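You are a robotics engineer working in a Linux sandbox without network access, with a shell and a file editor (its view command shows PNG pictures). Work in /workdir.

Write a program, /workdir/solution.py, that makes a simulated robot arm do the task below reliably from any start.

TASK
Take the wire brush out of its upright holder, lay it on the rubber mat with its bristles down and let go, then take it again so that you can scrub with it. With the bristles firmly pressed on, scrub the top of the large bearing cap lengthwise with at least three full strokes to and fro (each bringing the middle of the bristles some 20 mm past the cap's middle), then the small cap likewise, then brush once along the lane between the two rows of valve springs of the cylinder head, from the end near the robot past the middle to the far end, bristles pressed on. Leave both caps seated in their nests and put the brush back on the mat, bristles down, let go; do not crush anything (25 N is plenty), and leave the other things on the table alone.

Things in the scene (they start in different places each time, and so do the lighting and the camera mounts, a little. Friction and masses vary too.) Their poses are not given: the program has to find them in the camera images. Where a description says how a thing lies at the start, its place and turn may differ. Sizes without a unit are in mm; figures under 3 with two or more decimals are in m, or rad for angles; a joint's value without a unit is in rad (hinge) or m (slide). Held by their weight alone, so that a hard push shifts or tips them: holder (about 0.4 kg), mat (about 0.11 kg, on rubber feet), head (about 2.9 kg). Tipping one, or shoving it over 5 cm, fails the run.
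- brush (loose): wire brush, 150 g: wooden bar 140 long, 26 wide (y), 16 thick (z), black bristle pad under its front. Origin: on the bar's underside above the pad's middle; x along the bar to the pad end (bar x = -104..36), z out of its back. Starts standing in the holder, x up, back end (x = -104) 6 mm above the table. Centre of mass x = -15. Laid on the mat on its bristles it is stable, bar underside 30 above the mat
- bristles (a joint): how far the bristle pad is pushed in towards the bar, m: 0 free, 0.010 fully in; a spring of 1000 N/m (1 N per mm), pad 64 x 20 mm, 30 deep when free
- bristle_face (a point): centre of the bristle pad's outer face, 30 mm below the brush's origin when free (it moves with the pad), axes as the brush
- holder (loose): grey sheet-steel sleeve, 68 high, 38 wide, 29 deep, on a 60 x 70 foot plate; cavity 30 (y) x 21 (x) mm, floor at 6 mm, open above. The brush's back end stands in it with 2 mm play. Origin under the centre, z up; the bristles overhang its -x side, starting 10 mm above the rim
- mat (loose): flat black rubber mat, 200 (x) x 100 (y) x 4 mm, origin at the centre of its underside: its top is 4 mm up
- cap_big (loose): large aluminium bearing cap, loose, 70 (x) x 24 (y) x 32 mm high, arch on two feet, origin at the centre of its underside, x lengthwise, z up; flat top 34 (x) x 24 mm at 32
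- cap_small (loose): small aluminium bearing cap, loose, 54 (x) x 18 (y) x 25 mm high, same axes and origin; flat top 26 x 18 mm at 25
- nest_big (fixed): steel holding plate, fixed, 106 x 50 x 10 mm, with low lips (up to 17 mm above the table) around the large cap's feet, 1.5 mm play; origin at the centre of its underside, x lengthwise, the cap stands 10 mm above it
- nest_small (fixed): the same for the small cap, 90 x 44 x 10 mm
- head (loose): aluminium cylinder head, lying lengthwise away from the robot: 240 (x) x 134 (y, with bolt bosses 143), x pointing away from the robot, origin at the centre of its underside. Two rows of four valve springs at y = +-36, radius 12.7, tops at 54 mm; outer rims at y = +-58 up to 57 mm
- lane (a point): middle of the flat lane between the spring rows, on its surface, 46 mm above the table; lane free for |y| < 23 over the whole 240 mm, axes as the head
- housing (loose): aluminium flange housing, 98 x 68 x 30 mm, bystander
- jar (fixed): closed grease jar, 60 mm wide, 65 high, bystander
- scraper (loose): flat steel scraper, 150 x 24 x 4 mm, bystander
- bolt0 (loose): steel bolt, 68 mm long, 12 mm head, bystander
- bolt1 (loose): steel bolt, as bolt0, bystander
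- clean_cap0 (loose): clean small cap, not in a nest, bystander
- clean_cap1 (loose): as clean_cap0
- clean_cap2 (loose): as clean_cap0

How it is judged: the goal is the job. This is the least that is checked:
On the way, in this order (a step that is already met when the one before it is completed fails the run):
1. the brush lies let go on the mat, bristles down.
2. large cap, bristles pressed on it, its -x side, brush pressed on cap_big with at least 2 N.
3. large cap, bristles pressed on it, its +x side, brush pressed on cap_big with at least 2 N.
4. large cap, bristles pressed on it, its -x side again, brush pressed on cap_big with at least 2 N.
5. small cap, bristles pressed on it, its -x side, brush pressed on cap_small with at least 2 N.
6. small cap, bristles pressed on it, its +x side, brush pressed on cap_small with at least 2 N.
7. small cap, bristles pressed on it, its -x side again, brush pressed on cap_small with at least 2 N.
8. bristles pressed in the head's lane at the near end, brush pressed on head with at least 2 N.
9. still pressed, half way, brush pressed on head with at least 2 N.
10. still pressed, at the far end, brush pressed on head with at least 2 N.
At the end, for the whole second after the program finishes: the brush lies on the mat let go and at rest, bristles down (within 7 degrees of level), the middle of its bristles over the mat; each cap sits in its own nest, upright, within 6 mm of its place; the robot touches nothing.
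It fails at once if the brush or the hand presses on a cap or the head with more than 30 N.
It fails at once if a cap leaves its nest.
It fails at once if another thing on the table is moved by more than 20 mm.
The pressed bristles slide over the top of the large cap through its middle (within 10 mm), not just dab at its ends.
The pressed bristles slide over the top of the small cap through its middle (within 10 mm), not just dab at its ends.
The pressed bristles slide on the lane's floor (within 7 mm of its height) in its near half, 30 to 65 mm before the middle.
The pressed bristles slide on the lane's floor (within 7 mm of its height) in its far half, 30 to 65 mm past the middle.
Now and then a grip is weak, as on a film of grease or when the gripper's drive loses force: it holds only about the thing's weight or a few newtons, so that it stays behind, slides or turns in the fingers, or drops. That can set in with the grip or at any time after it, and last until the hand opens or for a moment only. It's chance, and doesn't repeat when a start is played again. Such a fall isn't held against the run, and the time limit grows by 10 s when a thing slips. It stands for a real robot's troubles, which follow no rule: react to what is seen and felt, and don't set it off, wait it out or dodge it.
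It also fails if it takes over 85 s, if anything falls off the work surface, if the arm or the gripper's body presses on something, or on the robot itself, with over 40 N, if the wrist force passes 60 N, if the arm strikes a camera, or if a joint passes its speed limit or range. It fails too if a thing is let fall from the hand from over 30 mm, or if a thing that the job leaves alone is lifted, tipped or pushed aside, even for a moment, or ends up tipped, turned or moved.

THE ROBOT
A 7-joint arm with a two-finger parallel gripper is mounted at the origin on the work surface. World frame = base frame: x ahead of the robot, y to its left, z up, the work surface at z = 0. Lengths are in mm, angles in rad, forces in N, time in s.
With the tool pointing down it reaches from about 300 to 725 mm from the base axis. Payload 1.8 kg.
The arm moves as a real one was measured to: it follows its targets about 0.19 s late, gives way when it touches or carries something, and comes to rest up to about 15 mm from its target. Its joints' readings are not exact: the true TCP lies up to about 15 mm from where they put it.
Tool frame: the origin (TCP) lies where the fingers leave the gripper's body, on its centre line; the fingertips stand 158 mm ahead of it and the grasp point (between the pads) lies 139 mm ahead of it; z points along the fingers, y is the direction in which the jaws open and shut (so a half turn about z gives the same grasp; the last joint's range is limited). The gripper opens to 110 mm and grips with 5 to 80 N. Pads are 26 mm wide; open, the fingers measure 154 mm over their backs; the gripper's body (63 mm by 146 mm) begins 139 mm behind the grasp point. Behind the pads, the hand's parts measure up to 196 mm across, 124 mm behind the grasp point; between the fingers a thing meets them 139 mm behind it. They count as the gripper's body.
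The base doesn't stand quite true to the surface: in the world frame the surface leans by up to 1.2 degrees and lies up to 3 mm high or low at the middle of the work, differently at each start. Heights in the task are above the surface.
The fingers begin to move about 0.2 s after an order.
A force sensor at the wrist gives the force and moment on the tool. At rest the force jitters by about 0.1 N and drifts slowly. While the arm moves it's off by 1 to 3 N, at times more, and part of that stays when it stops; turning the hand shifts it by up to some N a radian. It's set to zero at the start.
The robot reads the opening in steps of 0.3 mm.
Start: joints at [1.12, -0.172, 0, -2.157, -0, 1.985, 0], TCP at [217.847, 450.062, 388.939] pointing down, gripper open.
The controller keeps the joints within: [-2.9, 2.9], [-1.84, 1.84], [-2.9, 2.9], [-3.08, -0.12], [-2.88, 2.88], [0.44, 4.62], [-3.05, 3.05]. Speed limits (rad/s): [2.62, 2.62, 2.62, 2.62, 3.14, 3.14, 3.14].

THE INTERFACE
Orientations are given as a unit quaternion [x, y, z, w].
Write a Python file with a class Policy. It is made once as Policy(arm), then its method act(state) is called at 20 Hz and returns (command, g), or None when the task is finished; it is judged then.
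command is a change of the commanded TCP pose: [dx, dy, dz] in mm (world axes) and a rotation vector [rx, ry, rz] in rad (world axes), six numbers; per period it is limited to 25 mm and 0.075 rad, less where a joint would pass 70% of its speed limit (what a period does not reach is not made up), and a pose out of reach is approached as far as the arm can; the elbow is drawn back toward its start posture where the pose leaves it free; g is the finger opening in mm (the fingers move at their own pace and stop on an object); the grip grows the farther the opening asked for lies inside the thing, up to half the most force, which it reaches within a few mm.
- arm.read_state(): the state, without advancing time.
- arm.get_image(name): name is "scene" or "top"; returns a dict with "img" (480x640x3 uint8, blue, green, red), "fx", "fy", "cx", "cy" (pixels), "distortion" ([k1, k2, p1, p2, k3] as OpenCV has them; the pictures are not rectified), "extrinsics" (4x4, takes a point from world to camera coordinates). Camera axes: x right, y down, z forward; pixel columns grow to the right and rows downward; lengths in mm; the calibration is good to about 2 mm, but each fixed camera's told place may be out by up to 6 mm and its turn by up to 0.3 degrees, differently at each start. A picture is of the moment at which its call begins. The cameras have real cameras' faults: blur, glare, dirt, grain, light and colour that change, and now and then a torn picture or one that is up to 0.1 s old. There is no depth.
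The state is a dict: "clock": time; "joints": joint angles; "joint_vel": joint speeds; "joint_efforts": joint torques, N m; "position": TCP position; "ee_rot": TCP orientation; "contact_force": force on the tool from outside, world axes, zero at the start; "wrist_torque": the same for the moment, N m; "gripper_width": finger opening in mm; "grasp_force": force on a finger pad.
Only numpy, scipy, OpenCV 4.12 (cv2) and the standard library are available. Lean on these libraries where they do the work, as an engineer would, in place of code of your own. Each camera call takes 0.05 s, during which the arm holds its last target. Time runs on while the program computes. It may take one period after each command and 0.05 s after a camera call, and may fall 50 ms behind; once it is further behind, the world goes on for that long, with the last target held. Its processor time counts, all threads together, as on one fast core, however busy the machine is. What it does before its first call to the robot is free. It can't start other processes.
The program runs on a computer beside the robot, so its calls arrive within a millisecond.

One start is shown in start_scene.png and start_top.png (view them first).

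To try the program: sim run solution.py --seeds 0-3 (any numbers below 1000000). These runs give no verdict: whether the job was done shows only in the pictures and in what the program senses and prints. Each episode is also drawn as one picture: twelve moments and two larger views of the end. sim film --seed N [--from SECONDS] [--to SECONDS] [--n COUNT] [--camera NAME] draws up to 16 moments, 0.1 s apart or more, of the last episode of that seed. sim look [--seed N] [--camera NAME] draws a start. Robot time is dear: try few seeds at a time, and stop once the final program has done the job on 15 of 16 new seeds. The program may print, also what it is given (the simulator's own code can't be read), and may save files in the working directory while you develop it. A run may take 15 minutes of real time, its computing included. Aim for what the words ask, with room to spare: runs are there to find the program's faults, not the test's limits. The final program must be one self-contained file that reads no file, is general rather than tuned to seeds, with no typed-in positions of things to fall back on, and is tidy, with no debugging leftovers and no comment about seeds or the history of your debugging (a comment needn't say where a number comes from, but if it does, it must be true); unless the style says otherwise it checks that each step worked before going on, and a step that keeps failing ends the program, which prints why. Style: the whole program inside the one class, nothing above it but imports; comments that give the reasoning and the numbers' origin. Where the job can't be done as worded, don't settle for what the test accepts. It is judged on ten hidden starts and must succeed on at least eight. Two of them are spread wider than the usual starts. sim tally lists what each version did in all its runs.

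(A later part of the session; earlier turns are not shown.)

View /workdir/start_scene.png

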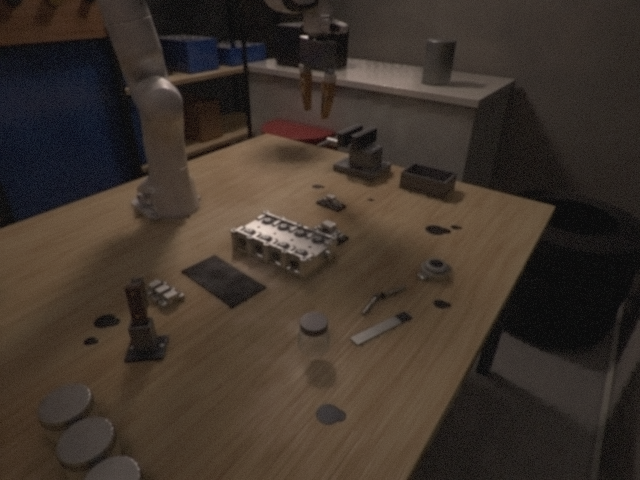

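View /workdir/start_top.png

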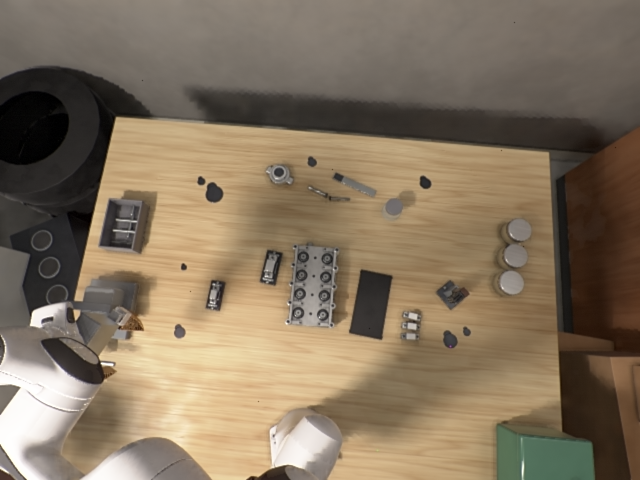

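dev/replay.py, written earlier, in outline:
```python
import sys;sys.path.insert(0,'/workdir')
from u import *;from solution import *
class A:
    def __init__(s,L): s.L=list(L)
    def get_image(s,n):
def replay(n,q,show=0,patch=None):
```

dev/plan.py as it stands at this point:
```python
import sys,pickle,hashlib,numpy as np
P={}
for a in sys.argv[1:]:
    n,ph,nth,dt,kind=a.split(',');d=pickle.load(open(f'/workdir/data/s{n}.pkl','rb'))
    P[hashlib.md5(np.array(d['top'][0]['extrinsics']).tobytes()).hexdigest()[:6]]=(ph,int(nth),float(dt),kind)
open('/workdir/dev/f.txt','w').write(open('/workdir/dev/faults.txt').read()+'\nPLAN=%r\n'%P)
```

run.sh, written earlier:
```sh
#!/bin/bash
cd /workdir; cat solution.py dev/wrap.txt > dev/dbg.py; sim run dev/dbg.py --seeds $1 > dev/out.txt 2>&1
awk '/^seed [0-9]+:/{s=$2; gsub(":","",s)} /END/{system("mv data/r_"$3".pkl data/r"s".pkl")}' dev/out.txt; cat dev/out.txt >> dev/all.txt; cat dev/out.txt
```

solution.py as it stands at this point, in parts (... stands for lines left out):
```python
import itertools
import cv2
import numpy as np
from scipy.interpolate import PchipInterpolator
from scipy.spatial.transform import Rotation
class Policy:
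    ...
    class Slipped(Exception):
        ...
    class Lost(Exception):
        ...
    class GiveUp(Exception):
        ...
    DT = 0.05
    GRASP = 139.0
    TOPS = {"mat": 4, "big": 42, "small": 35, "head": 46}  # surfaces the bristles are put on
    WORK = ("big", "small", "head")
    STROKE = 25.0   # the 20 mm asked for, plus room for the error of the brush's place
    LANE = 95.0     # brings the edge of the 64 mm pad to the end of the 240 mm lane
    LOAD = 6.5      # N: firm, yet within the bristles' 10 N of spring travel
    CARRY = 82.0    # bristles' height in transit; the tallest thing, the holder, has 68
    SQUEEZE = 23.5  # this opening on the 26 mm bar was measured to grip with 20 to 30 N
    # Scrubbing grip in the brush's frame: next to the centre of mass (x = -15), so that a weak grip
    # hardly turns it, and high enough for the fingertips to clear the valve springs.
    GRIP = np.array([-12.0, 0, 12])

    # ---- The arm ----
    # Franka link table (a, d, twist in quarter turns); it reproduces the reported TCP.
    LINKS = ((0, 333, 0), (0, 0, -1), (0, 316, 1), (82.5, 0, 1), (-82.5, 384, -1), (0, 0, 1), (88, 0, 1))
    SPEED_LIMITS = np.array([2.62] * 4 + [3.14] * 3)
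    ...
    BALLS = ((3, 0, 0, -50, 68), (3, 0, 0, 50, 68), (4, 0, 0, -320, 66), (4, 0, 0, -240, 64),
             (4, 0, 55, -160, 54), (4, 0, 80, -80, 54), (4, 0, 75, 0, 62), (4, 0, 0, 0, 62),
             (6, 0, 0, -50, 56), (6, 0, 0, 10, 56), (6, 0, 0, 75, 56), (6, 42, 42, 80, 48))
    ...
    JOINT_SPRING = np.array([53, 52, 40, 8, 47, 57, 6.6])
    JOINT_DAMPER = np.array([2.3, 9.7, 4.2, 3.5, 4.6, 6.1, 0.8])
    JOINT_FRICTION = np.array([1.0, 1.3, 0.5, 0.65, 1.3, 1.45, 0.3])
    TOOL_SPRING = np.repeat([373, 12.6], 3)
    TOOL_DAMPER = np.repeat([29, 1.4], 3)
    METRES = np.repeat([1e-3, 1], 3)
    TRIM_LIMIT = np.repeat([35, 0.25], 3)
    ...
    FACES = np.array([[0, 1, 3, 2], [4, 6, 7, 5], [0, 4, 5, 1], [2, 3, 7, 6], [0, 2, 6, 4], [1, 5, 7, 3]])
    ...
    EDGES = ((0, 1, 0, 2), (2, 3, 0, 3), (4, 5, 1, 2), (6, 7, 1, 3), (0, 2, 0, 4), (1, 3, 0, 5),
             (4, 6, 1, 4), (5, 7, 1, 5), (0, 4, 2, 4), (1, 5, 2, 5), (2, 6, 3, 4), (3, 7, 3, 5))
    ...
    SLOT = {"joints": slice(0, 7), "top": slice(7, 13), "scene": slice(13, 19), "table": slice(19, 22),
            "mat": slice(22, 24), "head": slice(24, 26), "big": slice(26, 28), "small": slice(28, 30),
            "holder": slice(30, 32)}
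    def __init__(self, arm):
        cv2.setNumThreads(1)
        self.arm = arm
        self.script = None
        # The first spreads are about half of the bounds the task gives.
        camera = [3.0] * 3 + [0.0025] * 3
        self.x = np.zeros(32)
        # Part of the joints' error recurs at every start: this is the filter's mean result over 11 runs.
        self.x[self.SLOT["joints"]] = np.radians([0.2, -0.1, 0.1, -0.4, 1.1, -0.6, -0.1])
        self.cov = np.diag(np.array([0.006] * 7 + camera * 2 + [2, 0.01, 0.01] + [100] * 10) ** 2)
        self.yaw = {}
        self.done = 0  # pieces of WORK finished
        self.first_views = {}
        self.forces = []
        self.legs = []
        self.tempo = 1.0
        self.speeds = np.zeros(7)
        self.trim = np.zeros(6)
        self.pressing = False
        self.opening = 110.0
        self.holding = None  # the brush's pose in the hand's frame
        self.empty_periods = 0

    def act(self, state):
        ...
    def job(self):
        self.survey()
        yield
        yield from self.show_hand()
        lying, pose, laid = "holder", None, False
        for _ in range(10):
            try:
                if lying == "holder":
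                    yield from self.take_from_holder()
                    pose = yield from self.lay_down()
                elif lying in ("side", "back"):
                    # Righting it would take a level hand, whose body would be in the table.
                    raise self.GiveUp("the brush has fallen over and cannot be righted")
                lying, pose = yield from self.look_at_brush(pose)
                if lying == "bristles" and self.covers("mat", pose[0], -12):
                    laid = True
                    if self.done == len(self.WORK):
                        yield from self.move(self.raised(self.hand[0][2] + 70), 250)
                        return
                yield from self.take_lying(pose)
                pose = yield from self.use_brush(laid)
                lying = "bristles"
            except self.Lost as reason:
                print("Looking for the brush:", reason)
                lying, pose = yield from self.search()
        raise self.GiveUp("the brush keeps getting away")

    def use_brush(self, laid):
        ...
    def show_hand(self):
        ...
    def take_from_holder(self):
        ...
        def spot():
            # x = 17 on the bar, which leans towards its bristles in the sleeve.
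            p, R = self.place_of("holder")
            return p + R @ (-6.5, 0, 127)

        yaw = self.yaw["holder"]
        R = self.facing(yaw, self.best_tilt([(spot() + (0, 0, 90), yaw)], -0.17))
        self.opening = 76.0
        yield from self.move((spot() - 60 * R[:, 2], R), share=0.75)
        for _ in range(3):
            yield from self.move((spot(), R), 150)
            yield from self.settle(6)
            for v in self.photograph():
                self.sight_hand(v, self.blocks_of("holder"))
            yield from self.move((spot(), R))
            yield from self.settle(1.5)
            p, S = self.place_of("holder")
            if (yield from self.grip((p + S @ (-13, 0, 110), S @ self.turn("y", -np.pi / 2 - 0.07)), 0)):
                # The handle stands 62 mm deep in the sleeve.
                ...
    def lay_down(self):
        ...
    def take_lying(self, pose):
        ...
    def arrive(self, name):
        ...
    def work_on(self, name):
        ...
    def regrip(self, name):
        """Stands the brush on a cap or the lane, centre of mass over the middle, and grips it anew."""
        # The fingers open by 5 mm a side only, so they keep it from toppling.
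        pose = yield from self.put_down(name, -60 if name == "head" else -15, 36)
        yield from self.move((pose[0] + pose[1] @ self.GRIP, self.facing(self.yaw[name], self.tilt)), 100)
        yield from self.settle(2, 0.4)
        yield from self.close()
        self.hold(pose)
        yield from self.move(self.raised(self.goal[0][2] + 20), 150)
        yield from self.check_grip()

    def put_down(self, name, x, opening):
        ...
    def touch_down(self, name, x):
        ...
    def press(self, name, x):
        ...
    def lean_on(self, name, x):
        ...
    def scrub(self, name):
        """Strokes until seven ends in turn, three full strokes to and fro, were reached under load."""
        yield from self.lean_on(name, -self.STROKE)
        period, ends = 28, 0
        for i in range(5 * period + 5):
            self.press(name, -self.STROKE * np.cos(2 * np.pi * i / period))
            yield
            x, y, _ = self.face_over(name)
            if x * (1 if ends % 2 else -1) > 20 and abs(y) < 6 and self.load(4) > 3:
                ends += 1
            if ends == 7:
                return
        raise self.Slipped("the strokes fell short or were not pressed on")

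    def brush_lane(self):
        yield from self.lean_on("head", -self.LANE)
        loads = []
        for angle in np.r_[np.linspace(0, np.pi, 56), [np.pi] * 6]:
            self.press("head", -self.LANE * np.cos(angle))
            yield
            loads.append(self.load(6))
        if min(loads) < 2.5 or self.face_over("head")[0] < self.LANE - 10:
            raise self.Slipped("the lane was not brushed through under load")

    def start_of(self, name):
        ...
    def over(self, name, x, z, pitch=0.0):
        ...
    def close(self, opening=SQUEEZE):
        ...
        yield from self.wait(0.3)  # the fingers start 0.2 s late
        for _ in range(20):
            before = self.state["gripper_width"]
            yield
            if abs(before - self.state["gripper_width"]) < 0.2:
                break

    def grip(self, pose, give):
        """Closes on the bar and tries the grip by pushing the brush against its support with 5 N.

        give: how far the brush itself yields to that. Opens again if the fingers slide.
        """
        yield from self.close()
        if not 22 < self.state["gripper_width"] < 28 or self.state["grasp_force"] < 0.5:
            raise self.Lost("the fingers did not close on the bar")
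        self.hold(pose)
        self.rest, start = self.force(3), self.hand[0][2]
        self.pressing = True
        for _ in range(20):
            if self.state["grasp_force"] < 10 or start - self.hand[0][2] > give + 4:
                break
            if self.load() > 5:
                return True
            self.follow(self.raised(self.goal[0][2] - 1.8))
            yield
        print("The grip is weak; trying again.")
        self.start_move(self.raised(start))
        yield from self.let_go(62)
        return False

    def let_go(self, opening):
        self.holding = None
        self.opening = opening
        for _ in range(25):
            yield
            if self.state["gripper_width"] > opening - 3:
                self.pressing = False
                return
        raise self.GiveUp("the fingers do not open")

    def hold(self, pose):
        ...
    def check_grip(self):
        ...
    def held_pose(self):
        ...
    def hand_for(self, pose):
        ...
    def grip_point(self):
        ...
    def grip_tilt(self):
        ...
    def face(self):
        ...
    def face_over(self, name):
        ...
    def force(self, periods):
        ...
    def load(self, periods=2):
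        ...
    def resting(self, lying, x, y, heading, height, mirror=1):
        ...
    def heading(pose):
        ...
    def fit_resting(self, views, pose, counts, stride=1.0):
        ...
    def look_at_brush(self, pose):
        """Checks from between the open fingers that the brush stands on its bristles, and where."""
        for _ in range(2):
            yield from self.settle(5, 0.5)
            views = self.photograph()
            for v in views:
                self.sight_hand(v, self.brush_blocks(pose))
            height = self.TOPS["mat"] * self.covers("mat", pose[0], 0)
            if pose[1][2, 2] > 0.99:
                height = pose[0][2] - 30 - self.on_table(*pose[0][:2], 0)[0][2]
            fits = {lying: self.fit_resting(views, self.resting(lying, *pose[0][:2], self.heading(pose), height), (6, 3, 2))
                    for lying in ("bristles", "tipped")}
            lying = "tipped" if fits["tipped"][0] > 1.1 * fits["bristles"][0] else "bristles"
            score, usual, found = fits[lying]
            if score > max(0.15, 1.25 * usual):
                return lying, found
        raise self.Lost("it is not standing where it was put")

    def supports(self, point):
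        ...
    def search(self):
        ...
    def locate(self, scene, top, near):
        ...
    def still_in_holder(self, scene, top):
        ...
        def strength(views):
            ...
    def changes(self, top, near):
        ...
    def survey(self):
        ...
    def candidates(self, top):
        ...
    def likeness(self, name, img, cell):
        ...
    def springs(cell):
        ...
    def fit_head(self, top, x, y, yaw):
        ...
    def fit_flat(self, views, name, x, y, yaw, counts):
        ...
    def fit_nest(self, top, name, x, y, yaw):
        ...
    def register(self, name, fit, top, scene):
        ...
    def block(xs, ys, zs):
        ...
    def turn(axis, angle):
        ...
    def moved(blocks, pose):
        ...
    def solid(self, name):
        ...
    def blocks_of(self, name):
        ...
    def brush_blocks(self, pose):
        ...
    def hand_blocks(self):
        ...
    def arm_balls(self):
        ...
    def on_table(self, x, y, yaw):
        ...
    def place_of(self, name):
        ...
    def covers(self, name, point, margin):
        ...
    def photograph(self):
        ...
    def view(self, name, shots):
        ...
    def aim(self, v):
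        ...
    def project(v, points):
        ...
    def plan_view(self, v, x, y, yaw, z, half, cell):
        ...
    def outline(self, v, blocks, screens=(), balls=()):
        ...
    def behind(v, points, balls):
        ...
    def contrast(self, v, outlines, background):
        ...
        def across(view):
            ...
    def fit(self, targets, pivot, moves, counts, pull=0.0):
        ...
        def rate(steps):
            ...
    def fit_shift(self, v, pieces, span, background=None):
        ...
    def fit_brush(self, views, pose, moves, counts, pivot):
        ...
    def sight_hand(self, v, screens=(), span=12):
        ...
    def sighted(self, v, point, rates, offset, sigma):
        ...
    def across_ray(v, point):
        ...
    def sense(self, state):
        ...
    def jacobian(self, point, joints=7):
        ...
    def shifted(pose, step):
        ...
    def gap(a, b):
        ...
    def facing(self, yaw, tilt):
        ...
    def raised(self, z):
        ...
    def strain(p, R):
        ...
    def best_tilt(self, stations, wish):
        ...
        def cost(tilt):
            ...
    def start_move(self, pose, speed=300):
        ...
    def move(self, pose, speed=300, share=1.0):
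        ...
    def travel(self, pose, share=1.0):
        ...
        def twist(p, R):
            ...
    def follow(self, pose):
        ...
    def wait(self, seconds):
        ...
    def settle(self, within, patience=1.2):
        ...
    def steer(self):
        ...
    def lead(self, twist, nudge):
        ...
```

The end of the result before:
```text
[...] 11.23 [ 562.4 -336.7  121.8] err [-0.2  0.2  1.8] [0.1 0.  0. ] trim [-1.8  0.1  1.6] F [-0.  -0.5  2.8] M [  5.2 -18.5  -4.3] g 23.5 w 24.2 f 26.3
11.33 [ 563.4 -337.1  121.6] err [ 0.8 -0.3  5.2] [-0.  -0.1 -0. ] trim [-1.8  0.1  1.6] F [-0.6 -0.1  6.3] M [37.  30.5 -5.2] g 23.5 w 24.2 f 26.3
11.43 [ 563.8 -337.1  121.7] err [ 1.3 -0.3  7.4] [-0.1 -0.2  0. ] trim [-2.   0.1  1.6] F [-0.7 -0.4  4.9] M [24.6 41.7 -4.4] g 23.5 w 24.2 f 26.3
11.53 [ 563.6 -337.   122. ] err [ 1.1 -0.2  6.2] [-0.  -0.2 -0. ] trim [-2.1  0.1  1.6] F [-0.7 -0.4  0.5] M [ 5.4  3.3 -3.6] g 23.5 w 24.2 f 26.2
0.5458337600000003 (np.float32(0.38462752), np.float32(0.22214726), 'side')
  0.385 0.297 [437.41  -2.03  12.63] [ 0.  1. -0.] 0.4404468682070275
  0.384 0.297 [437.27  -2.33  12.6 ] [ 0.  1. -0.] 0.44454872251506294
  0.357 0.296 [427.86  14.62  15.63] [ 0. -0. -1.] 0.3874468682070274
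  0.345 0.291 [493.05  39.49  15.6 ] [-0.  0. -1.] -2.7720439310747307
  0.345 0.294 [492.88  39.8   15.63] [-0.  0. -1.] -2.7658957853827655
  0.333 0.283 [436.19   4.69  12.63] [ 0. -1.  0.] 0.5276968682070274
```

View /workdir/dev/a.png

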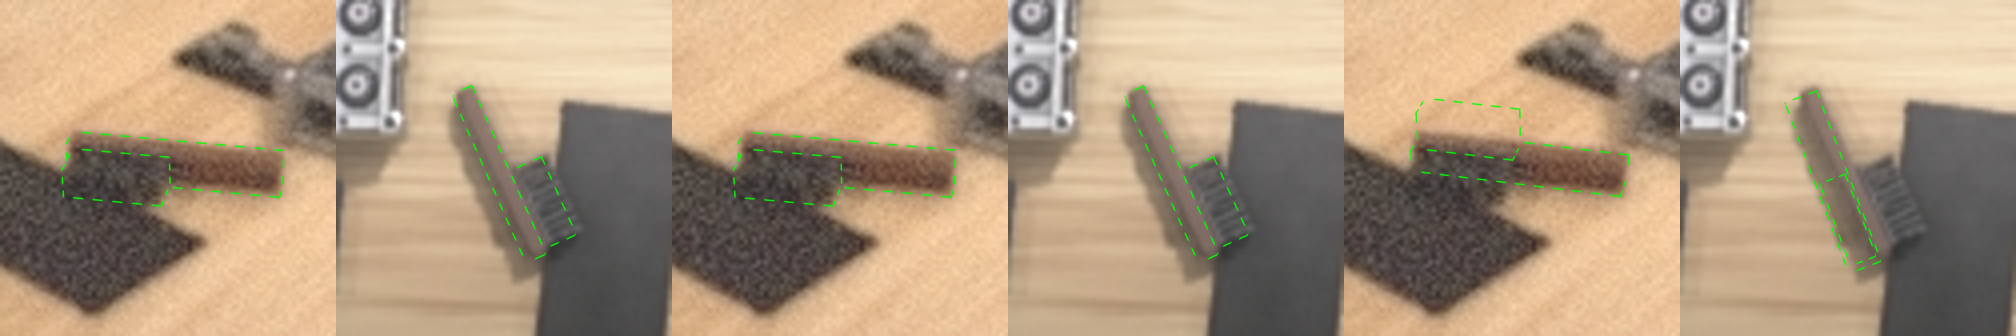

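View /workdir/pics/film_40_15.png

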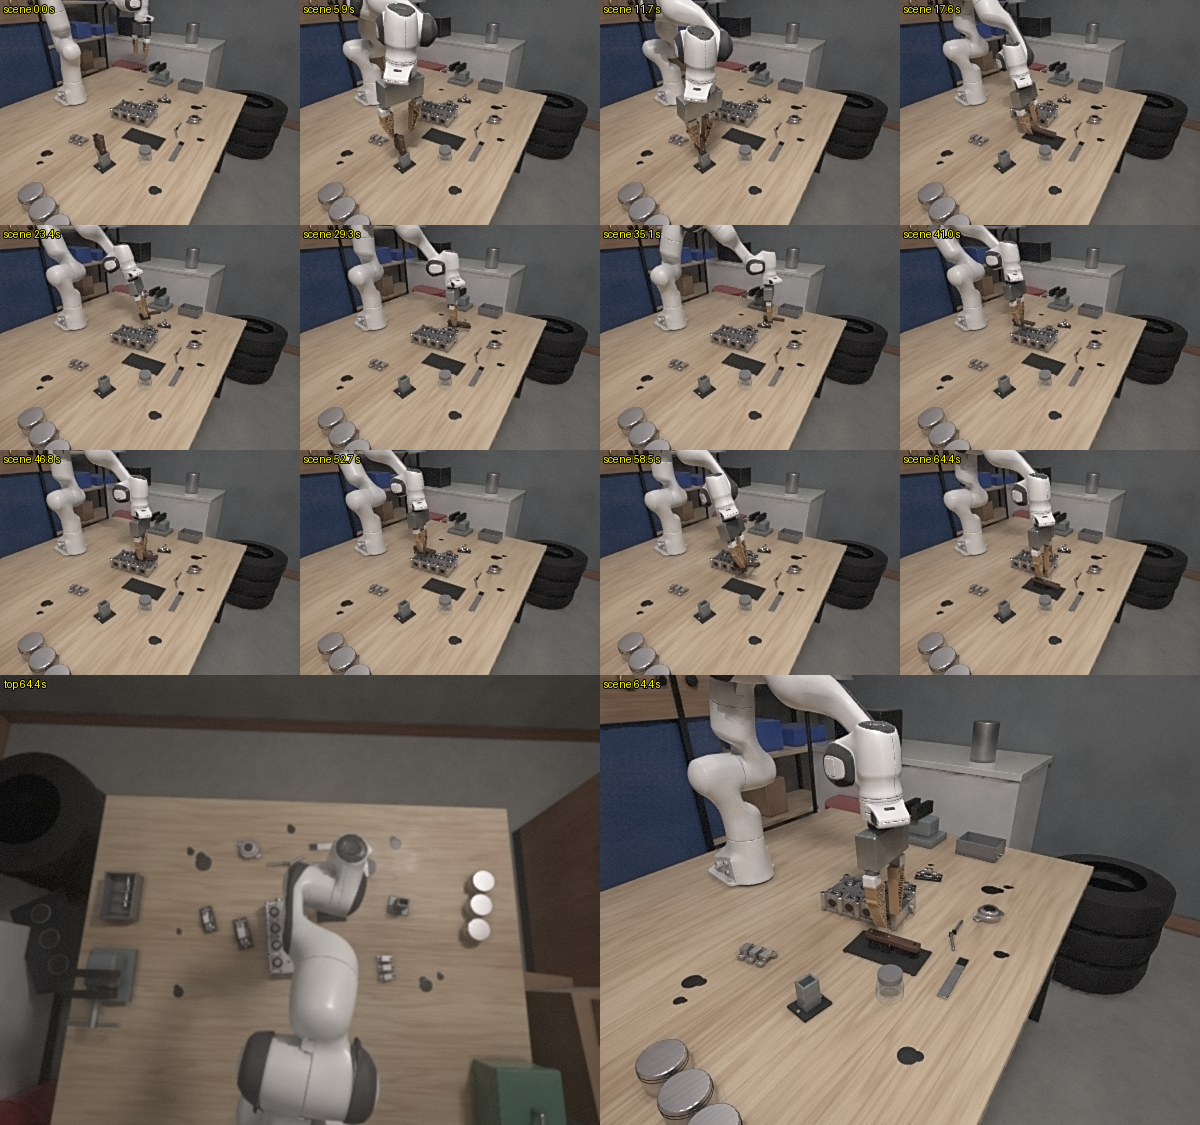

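```bash
cd /workdir/dev; cat > lk.py <<'E'
from replay import *
ims=[]
for n in map(int,sys.argv[1:]):
    d=pickle.load(open(f'../data/r{n}.pkl','rb'));P=Policy(A(d['first']));P.survey();L=d['looks'][-1]
    last=[l for l in d['log'] if l['holding']][-1]
    P.x=last['x'].copy();P.sense(last);P.holding=last['holding'];pose=P.resting('bristles',*P.face()[:2],P.yaw['mat'],2.5);P.holding=None
    P.x=d['log'][-1]['x'].copy();P.sense(L['state']);vs=[P.view(c,[i for m,i in L['shots'] if m==c]) for c in('scene','top')]
    s,u,f=P.fit_resting(vs,pose,(6,3,2));print(s,u,pose[1].T@(f[0]-pose[0]))
    for q in(pose,f):
        for v in vs:
            o=P.outline(v,P.brush_blocks(q),P.hand_blocks(),P.arm_balls());print(len(o),end=' ')
            ims.append(draw(P,v,o if len(o) else np.zeros((1,2,3))+300,around(P,v,pose[0]+pose[1]@(-34,0,0),50),4))
tile(ims,4)
E
python3 lk.py 15
```

View /workdir/dev/a.png

```text
0.3156672 0.22365128 [ 0.3 -9.6 -0.1]
30 0 27 0
```

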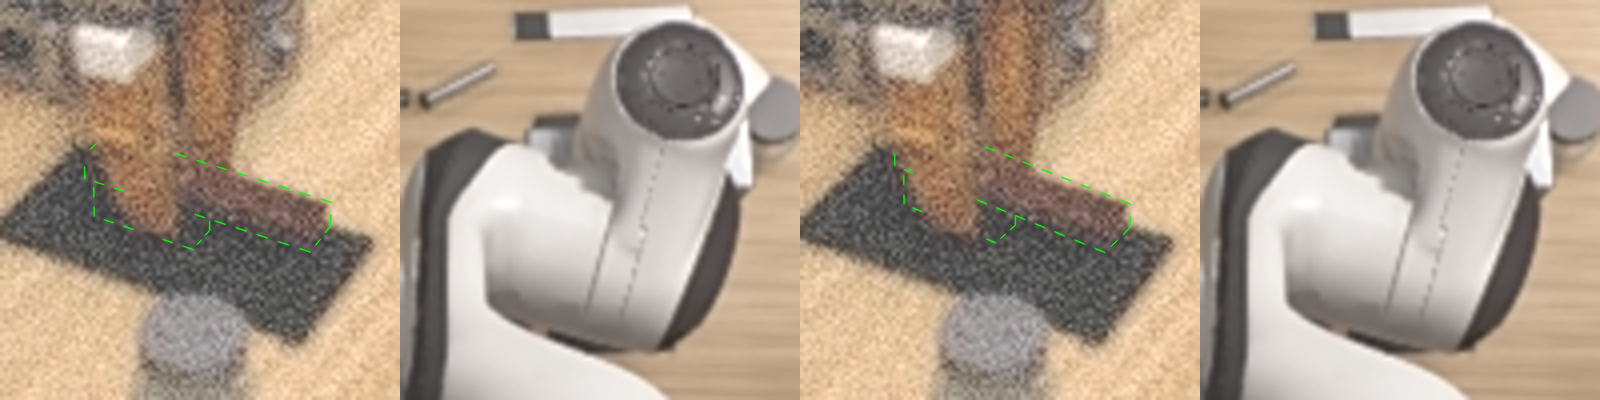

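```bash
cd /workdir && python3 - <<'E'
s=open('solution.py').read()
def rep(a,b):
    global s
    assert s.count(a)==1,a
    s=s.replace(a,b)
rep('''            fits = {lying: self.fit_resting(views, self.resting(lying, *pose[0][:2], self.heading(pose), height), (6, 3, 2))
                    for lying in ("bristles", "tipped")}
''','''            poses = {lying: self.resting(lying, *pose[0][:2], self.heading(pose), height) for lying in ("bristles", "tipped")}
            fits = {lying: self.fit_resting(views, guess, (6, 3, 2)) for lying, guess in poses.items()}
''')
rep('''                return lying, found
''','''                # Only the shift along the bar counts: across it, the jaws placed it better than a look can.
                p, R = poses[lying]
                return lying, (p + R[:, 0] * (R[:, 0] @ (found[0] - p)), R)
''')
rep('''                        yield from self.move(self.raised(self.hand[0][2] + 70), 250)
                        return
''','''                        yield from self.move(self.raised(self.hand[0][2] + 70), 250)
                        print("Done: the brush stands on the mat.")
                        return
''')
rep('''        period, ends = 28, 0
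''','''        period, ends, loads = 28, 0, []
''')
rep('''            x, y, _ = self.face_over(name)
            if x * (1 if ends % 2 else -1) > 20 and abs(y) < 6 and self.load(4) > 3:
                ends += 1
            if ends == 7:
                return
''','''            x, y, _ = self.face_over(name)
            loads.append(self.load(4))
            if x * (1 if ends % 2 else -1) > 20 and abs(y) < 6 and loads[-1] > 3:
                ends += 1
            if ends == 7:
                print(f"Scrubbed the {name} cap with {min(loads):.1f} to {max(loads):.1f} N.")
                return
''')
rep('''            raise self.Slipped("the lane was not brushed through under load")
''','''            raise self.Slipped("the lane was not brushed through under load")
        print(f"Brushed the lane with {min(loads):.1f} to {max(loads):.1f} N.")
''')
rep('''        self.yaw = {}
''','''        self.yaw = {}
        self.tilt = 0.0  # of the hand in the scrubbing grip
''')
rep('''a near''' if False else '''        self.pressing = False
        self.opening = 110.0
''','''        self.pressing = False
        self.rest = np.zeros(3)  # the force sensor's reading before a touch
        self.depth = 0.0  # the height asked of the bristle face while it presses
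        self.levels = []
        self.opening = 110.0
''')
open('solution.py','w').write(s)
E
python3 -m pyflakes solution.py 2>&1 | head; awk 'length>125' solution.py; sim run solution.py --seeds 100-103
```

```text
            poses = {lying: self.resting(lying, *pose[0][:2], self.heading(pose), height) for lying in ("bristles", "tipped")}
seed 100: ran (49.28 s, 0.42 s of it while the program computed)
  peaks (forces smoothed over 0.04 s; joint_speed as a share of its limit): {'wrist_N': 6.83, 'joint_speed': 0.54}
  printed:
    Scrubbed the big cap with 4.6 to 6.9 N.
    Scrubbed the small cap with 4.6 to 6.6 N.
    Brushed the lane with 4.3 to 6.0 N.
    Done: the brush stands on the mat.
seed 101: ran (52.93 s, 0.57 s of it while the program computed)
  peaks (forces smoothed over 0.04 s; joint_speed as a share of its limit): {'wrist_N': 8.05, 'joint_speed': 0.7}
  printed:
    Scrubbed the big cap with 4.4 to 6.5 N.
    Scrubbed the small cap with 4.1 to 6.9 N.
    Brushed the lane with 4.7 to 6.9 N.
    Done: the brush stands on the mat.
seed 102: ran (52.13 s, 0.48 s of it while the program computed)
  peaks (forces smoothed over 0.04 s; joint_speed as a share of its limit): {'wrist_N': 7.19, 'joint_speed': 0.64}
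  printed:
    Scrubbed the big cap with 4.0 to 6.6 N.
    Scrubbed the small cap with 4.2 to 7.0 N.
    Brushed the lane with 4.5 to 6.6 N.
    Done: the brush stands on the mat.
seed 103: ran (49.52 s, 0.42 s of it while the program computed)
  peaks (forces smoothed over 0.04 s; joint_speed as a share of its limit): {'wrist_N': 7.87, 'joint_speed': 0.52}
  printed:
    Scrubbed the big cap with 4.0 to 7.3 N.
    Scrubbed the small cap with 4.1 to 7.0 N.
    Brushed the lane with 4.5 to 6.9 N.
    Done: the brush stands on the mat.
seed 100 drawn, picture: /workdir/pics/film_44_100.png
seed 101 drawn, picture: /workdir/pics/film_44_101.png
seed 102 drawn, picture: /workdir/pics/film_44_102.png
seed 103 drawn, picture: /workdir/pics/film_44_103.png
4 run
```

```bash
cd /workdir/dev && python3 - <<'E'
import pickle,numpy as np
for n in [*range(1,13),15,16]:
    L=pickle.load(open(f'../data/r{n}.pkl','rb'))['log'];seg=[];out=[]
    for l in L:
        if l['g']==23.5 and l['grasp_force']>0: seg.append(l['grasp_force'])
        elif seg: out.append('%.0f/%.0f/%.0f'%(min(seg[2:] or seg),np.median(seg),max(seg)));seg=[]
    print(n,out)
E
python3 - <<'E'
import cv2,numpy as np,glob
ims=[cv2.imread(f'/workdir/pics/film_44_{n}.png')[675:] for n in range(100,104)]
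cv2.imwrite('/workdir/dev/a.png',np.vstack([np.hstack(ims[:2]),np.hstack(ims[2:])]))
E
```

View /workdir/dev/a.png

```text
1 ['26/29/30', '23/24/25']
2 ['24/28/28', '18/20/21']
3 ['11/25/27', '14/20/20']
4 ['24/27/28', '20/22/23']
5 ['25/26/26', '18/21/22']
6 ['25/29/29', '18/21/21']
7 ['23/26/26', '20/22/23']
8 ['23/26/26', '21/23/24']
9 ['24/27/28', '16/21/21']
10 ['25/28/29', '20/21/21']
11 ['15/23/27', '19/20/22', '18/19/20']
12 ['22/22/22', '27/28/28', '18/24/25']
15 ['19/20/29', '10/26/26', '17/20/22', '18/19/19']
16 ['23/25/25', '1/1/2', '18/23/24']
```

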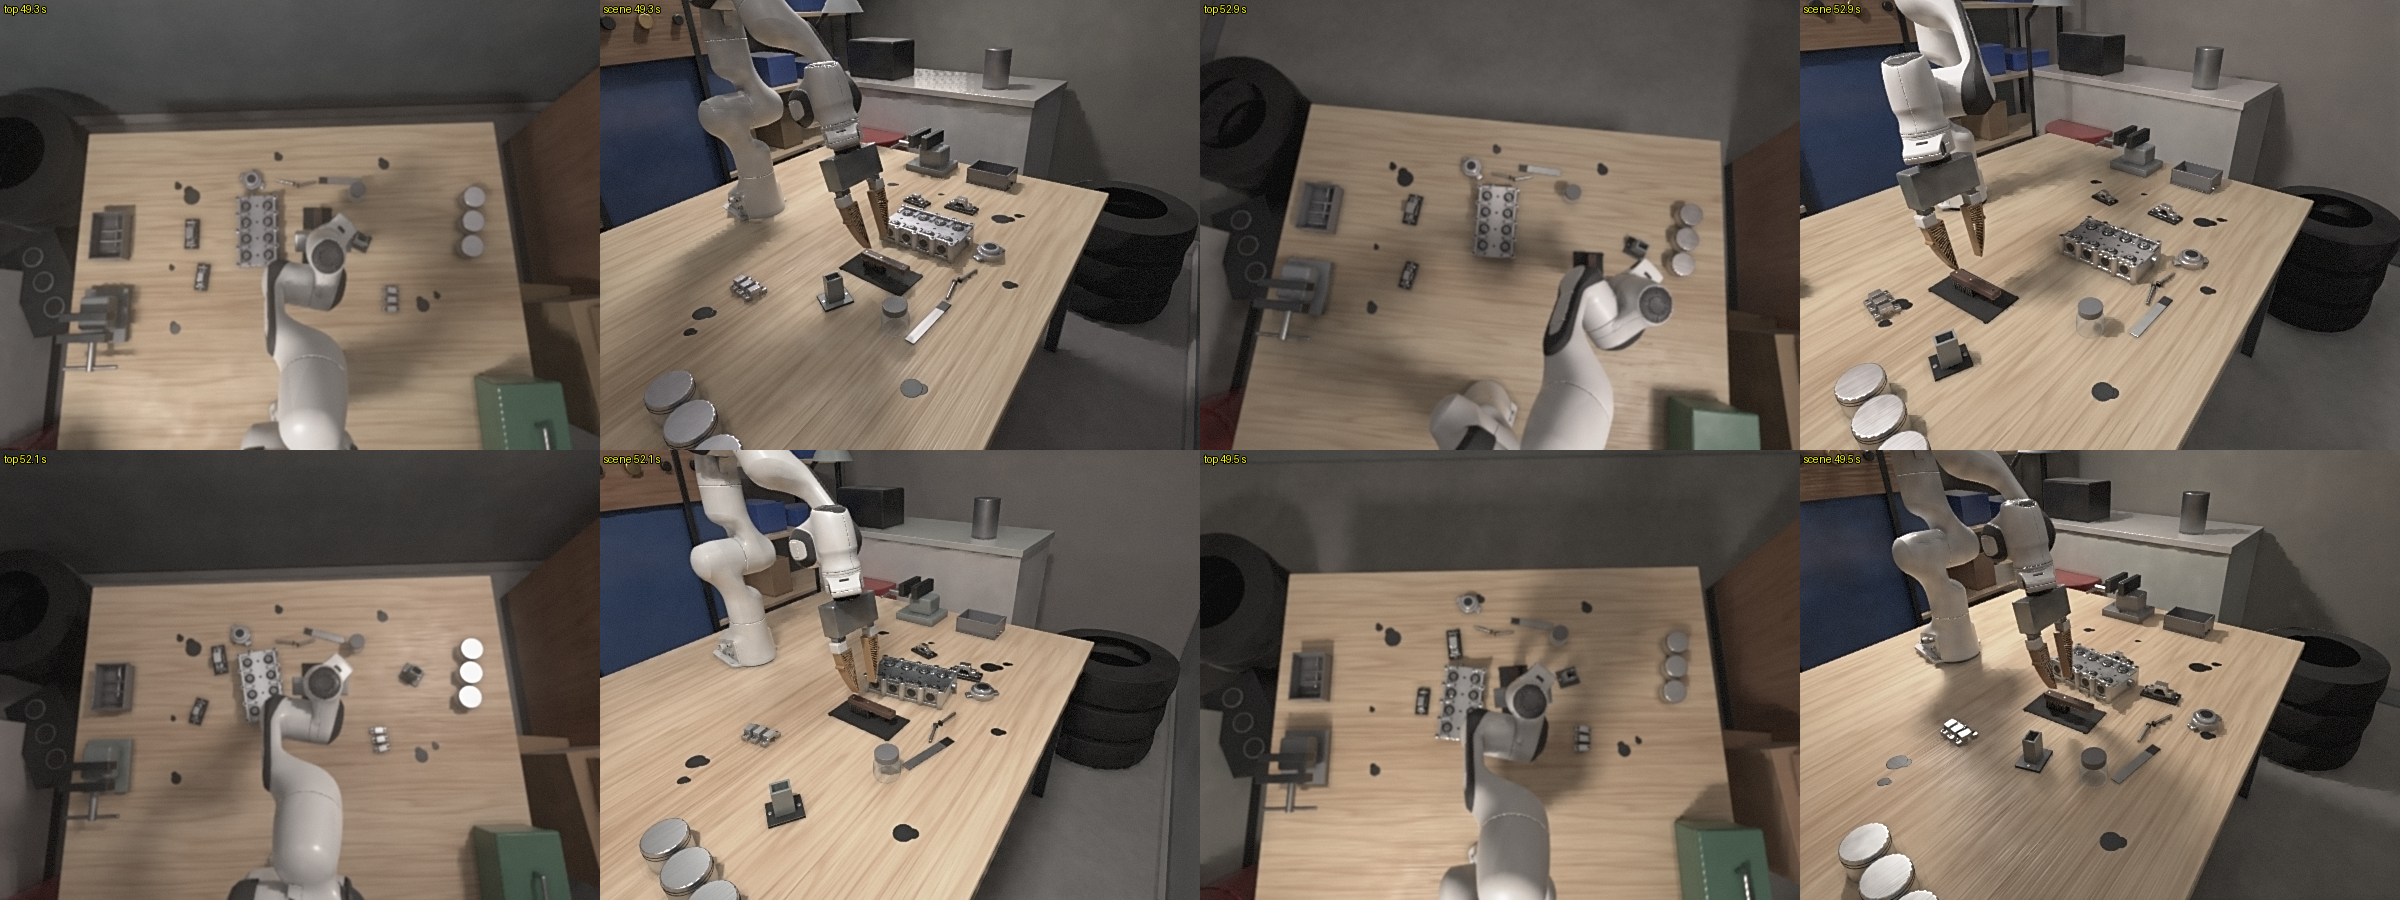

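```bash
cd /workdir && python3 - <<'E'
s=open('solution.py').read()
def rep(a,b):
    global s
    assert s.count(a)==1,a
    s=s.replace(a,b)
rep('''    SQUEEZE = 23.5  # this opening on the 26 mm bar was measured to grip with 20 to 30 N
''','''    SQUEEZE = 23.5  # this opening on the lying 26 mm bar was measured to grip with 19 to 25 N
''')
rep('''            if (yield from self.grip((p + S @ (-13, 0, 110), S @ self.turn("y", -np.pi / 2 - 0.07)), 0)):
''','''            standing = p + S @ (-13, 0, 110), S @ self.turn("y", -np.pi / 2 - 0.07)
            # Here the same opening was measured to grip about 6 N harder; half a mm takes that off.
            if (yield from self.grip(standing, 0, self.SQUEEZE + 0.5)):
''')
rep('''    def grip(self, pose, give):''','''    def grip(self, pose, give, opening=SQUEEZE):''')
rep('''        yield from self.close()
        if not 22''','''        yield from self.close(opening)
        if not 22''')
rep('''            poses = {lying: self.resting(lying, *pose[0][:2], self.heading(pose), height) for lying in ("bristles", "tipped")}
''','''            poses = {lying: self.resting(lying, *pose[0][:2], self.heading(pose), height)
                     for lying in ("bristles", "tipped")}
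''')
open('solution.py','w').write(s)
E
cd dev; sed -i 's/s.until = st\[.clock.\] + .3/s.until = st["clock"] + .5/' faults.txt; python3 plan.py 12,scrub,1,1.5,drop 13,take_from_holder/grip,1,0.8,drop 17,arrive,1,0.0,drop; ./run.sh 12-13 dev/f.txt | grep -v '~hand';  ./run.sh 17-17 dev/f.txt | grep -v '~hand'
```

```text
seed 12: ran (61.19 s, 0.39 s of it while the program computed)
  peaks (forces smoothed over 0.04 s; joint_speed as a share of its limit): {'wrist_N': 7.62, 'joint_speed': 0.56}
  printed:
    0.74  > show_hand
    4.54  > take_from_holder
    10.59  > lay_down
    15.14  > look_at_brush
    15.79  ~brush [5.8 2.8 0. ] [-0.   0.   0.6] 0.49 0.30
    15.79  ~brush [-2.   2.5  0.8] [-0.7 -0.  -1.7] 0.40 0.28
    15.79  > take_lying
    18.24  > use_brush/arrive
    21.39  ~brush [-1.8  0.  -0.9] [-0.   2.2  0. ] 0.38 0.20
    23.34  ~touch big [ 1.   1.2 -6. ] 2.59
    24.84 FAULT drop
    Taking a new grip: the grip has lost its force
    25.94  ~brush [-13.5   0.   -0.2] [-0.   4.5 -0. ] 0.44 0.19
    27.19  ~touch big [-0.7  0.9 -3.7] 2.06
    30.19  ~brush [ 3.9  0.  -2.6] [-0.   3.4 -0. ] 0.43 0.21
    31.49  ~touch big [ 0.5  1.3 -3.3] 2.46
    Scrubbed the big cap with 3.9 to 7.0 N.
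    36.19 WORK big x -24.95 27.24 |y| 3.39 F [3.8 5.8 7.2] lev -0.77 -4.19 grip 23.09 [-15.7   0.   13.8]
    38.44  ~brush [ 2.3  0.  -3.1] [ 0.  -1.2  0. ] 0.38 0.17
    40.64  ~touch small [ 0.5  1.  -4.1] 2.56
    Scrubbed the small cap with 4.2 to 6.6 N.
    45.34 WORK small x -24.79 28.20 |y| 2.58 F [4.2 5.6 6.8] lev -1.61 -4.99 grip 23.11 [-17.7  -0.   17.3]
    47.89  ~brush [ 1.   0.  -1.7] [ 0.   0.5 -0. ] 0.45 0.18
    50.09  ~touch head [ 1.2  0.4 -4.6] 2.05
    Brushed the lane with 4.7 to 6.7 N.
    53.64 WORK head x -91.23 97.01 |y| 1.22 F [4.5 5.7 7.1] lev -2.38 -2.28 grip 23.00 [-18.9  -0.   18.8]
    56.29  ~brush [ 0.6  0.  -0. ] [0. 0. 0.] 0.45 0.18
    58.34  ~touch mat [ 0.4  0.4 -1.8] 2.04
    58.84  > look_at_brush
    59.14  ~brush [-0.5 -0.6  0. ] [-0.   0.   0.4] 0.47 0.24
    59.14  ~brush [-9.4  2.9  3.9] [0.5 0.  1.2] 0.35 0.24
    59.14  > 
    Done: the brush stands on the mat.
    END 59.9 7abd56 [ 0.3 -0.1 -0.  -0.5  0.9 -0.5 -0.2] [ 0.1  0.2 -0.2]
seed 13: ran (59.83 s, 0.43 s of it while the program computed)
  peaks (forces smoothed over 0.04 s; joint_speed as a share of its limit): {'wrist_N': 8.43, 'joint_speed': 0.56}
  printed:
    0.78  > show_hand
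    4.33  > take_from_holder
    8.88 FAULT drop
    Looking for the brush: it left the fingers
    9.88  > search/let_go
    13.03  > take_from_holder
    18.73  > lay_down
    23.23  > look_at_brush
    23.88  ~brush [5.8 1.5 0. ] [ 0.  -0.   0.4] 0.43 0.26
    23.88  ~brush [-2.   0.1  0.8] [-0.7  0.  -1.7] 0.39 0.27
    23.88  > take_lying
    25.68  > use_brush/arrive
    29.03  ~brush [-1.7  0.  -1.4] [0.  1.7 0. ] 0.48 0.23
    31.03  ~touch big [ 1.1  0.2 -3.1] 2.05
    Scrubbed the big cap with 3.5 to 6.9 N.
    35.73 WORK big x -24.23 27.53 |y| 1.98 F [3.4 5.7 7. ] lev -0.95 -3.35 grip 20.12 [-10.   -0.   11.6]
    38.33  ~brush [0.2 0.  1.3] [-0.  -1.2  0. ] 0.57 0.25
    40.13  ~touch small [ 0.6  1.2 -2.7] 2.64
    Scrubbed the small cap with 4.3 to 7.2 N.
    44.83 WORK small x -24.31 27.99 |y| 2.61 F [4.1 5.9 7.5] lev 0.08 -0.69 grip 20.23 [-10.1  -0.   10.6]
    46.73  ~brush [ 0.6  0.  -0. ] [0. 0. 0.] 0.52 0.24
    48.88  ~touch head [ 1.4  0.  -4. ] 2.27
    Brushed the lane with 4.7 to 6.1 N.
    52.43 WORK head x -91.52 96.37 |y| 0.75 F [4.5 5.  6.1] lev -1.56 -3.18 grip 20.07 [-10.7  -0.   10.6]
    54.93  ~brush [ 0.  -0.   1.1] [0. 0. 0.] 0.50 0.23
    56.98  ~touch mat [ 0.4 -0.7 -2.3] 2.90
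    57.48  > look_at_brush
    57.78  ~brush [0.5 3.3 0. ] [ 0.  -0.   0.6] 0.46 0.26
    57.78  ~brush [-9.  -1.3  3.8] [-1.5  0.  -3.6] 0.40 0.25
    57.78  > 
    Done: the brush stands on the mat.
    END 58.5 b26d9c [ 0.3 -0.1  0.1 -0.3  1.  -0.9 -0.1] [-0.2 -0.1  0.3]
seed 12 drawn, picture: /workdir/pics/film_46_12.png
seed 13 drawn, picture: /workdir/pics/film_46_13.png
2 run
seed 17: ran (62.28 s, 0.73 s of it while the program computed)
  peaks (forces smoothed over 0.04 s; joint_speed as a share of its limit): {'wrist_N': 8.73, 'joint_speed': 0.56}
  printed:
    0.75  > show_hand
    4.30  > take_from_holder
    The grip is weak; trying again.
    12.45  > lay_down
    16.95  > look_at_brush
    17.65  ~brush [3.  0.8 0. ] [-0.  -0.   1.4] 0.39 0.25
    17.65  ~brush [-2.1 -3.8  0.8] [-2.1  0.1 -5.2] 0.37 0.25
    17.65  > take_lying
    19.35  > use_brush/arrive
    19.35 FAULT drop
    Looking for the brush: it left the fingers
    20.35  > search/let_go
    22.90  > look_at_brush
    23.88  ~brush [0.5 1.1 0. ] [-0.  -0.   0.4] 0.39 0.23
    23.88  ~brush [-2.6  0.2  1.1] [-1.5  0.1 -3.6] 0.31 0.20
    23.88  > take_lying/travel
    28.23  > use_brush/arrive
    31.63  ~brush [3.  0.  1.2] [0.  1.7 0. ] 0.56 0.27
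    33.48  ~touch big [2.6 0.1 0.1] 2.22
    Scrubbed the big cap with 4.3 to 6.8 N.
    38.18 WORK big x -25.21 27.74 |y| 4.29 F [4.  5.8 7. ] lev 2.23 0.69 grip 19.52 [-14.7  -0.   11.1]
    39.88  ~brush [-2.6 -0.  -2.2] [0.  2.9 0. ] 0.46 0.25
    41.98  ~touch small [ 0.8  0.7 -2.4] 2.15
    Scrubbed the small cap with 4.1 to 7.0 N.
    46.68 WORK small x -23.75 28.09 |y| 2.33 F [4.1 5.5 7.2] lev 0.20 -3.71 grip 19.44 [-12.8   0.   12.7]
    49.53  ~brush [ 4.2 -0.   0.7] [ 0. -1. -0.] 0.44 0.22
    51.23  ~touch head [ 1.  -0.2 -3.7] 2.41
    Brushed the lane with 4.4 to 6.5 N.
    54.78 WORK head x -90.22 96.92 |y| 1.37 F [4.  6.  6.6] lev -1.26 -1.65 grip 19.58 [-16.8  -0.   12.3]
    57.33  ~brush [-1.6  0.   1.6] [ 0.  -1.7 -0. ] 0.52 0.24
    59.43  ~touch mat [ 0.5  0.7 -1.8] 2.70
    59.93  > look_at_brush
    60.23  ~brush [0.7 4.  0.1] [-0.  -0.   0.4] 0.44 0.25
    60.23  ~brush [-4.6  0.4  1.9] [-2.4  0.1 -5.7] 0.38 0.18
    60.23  > 
    Done: the brush stands on the mat.
    END 61.0 7daa3e [ 0.4 -0.2  0.  -0.6  1.2 -0.7 -0.2] [-1.1  0.   0.9]
seed 17 drawn, picture: /workdir/pics/film_47_17.png
1 run
```

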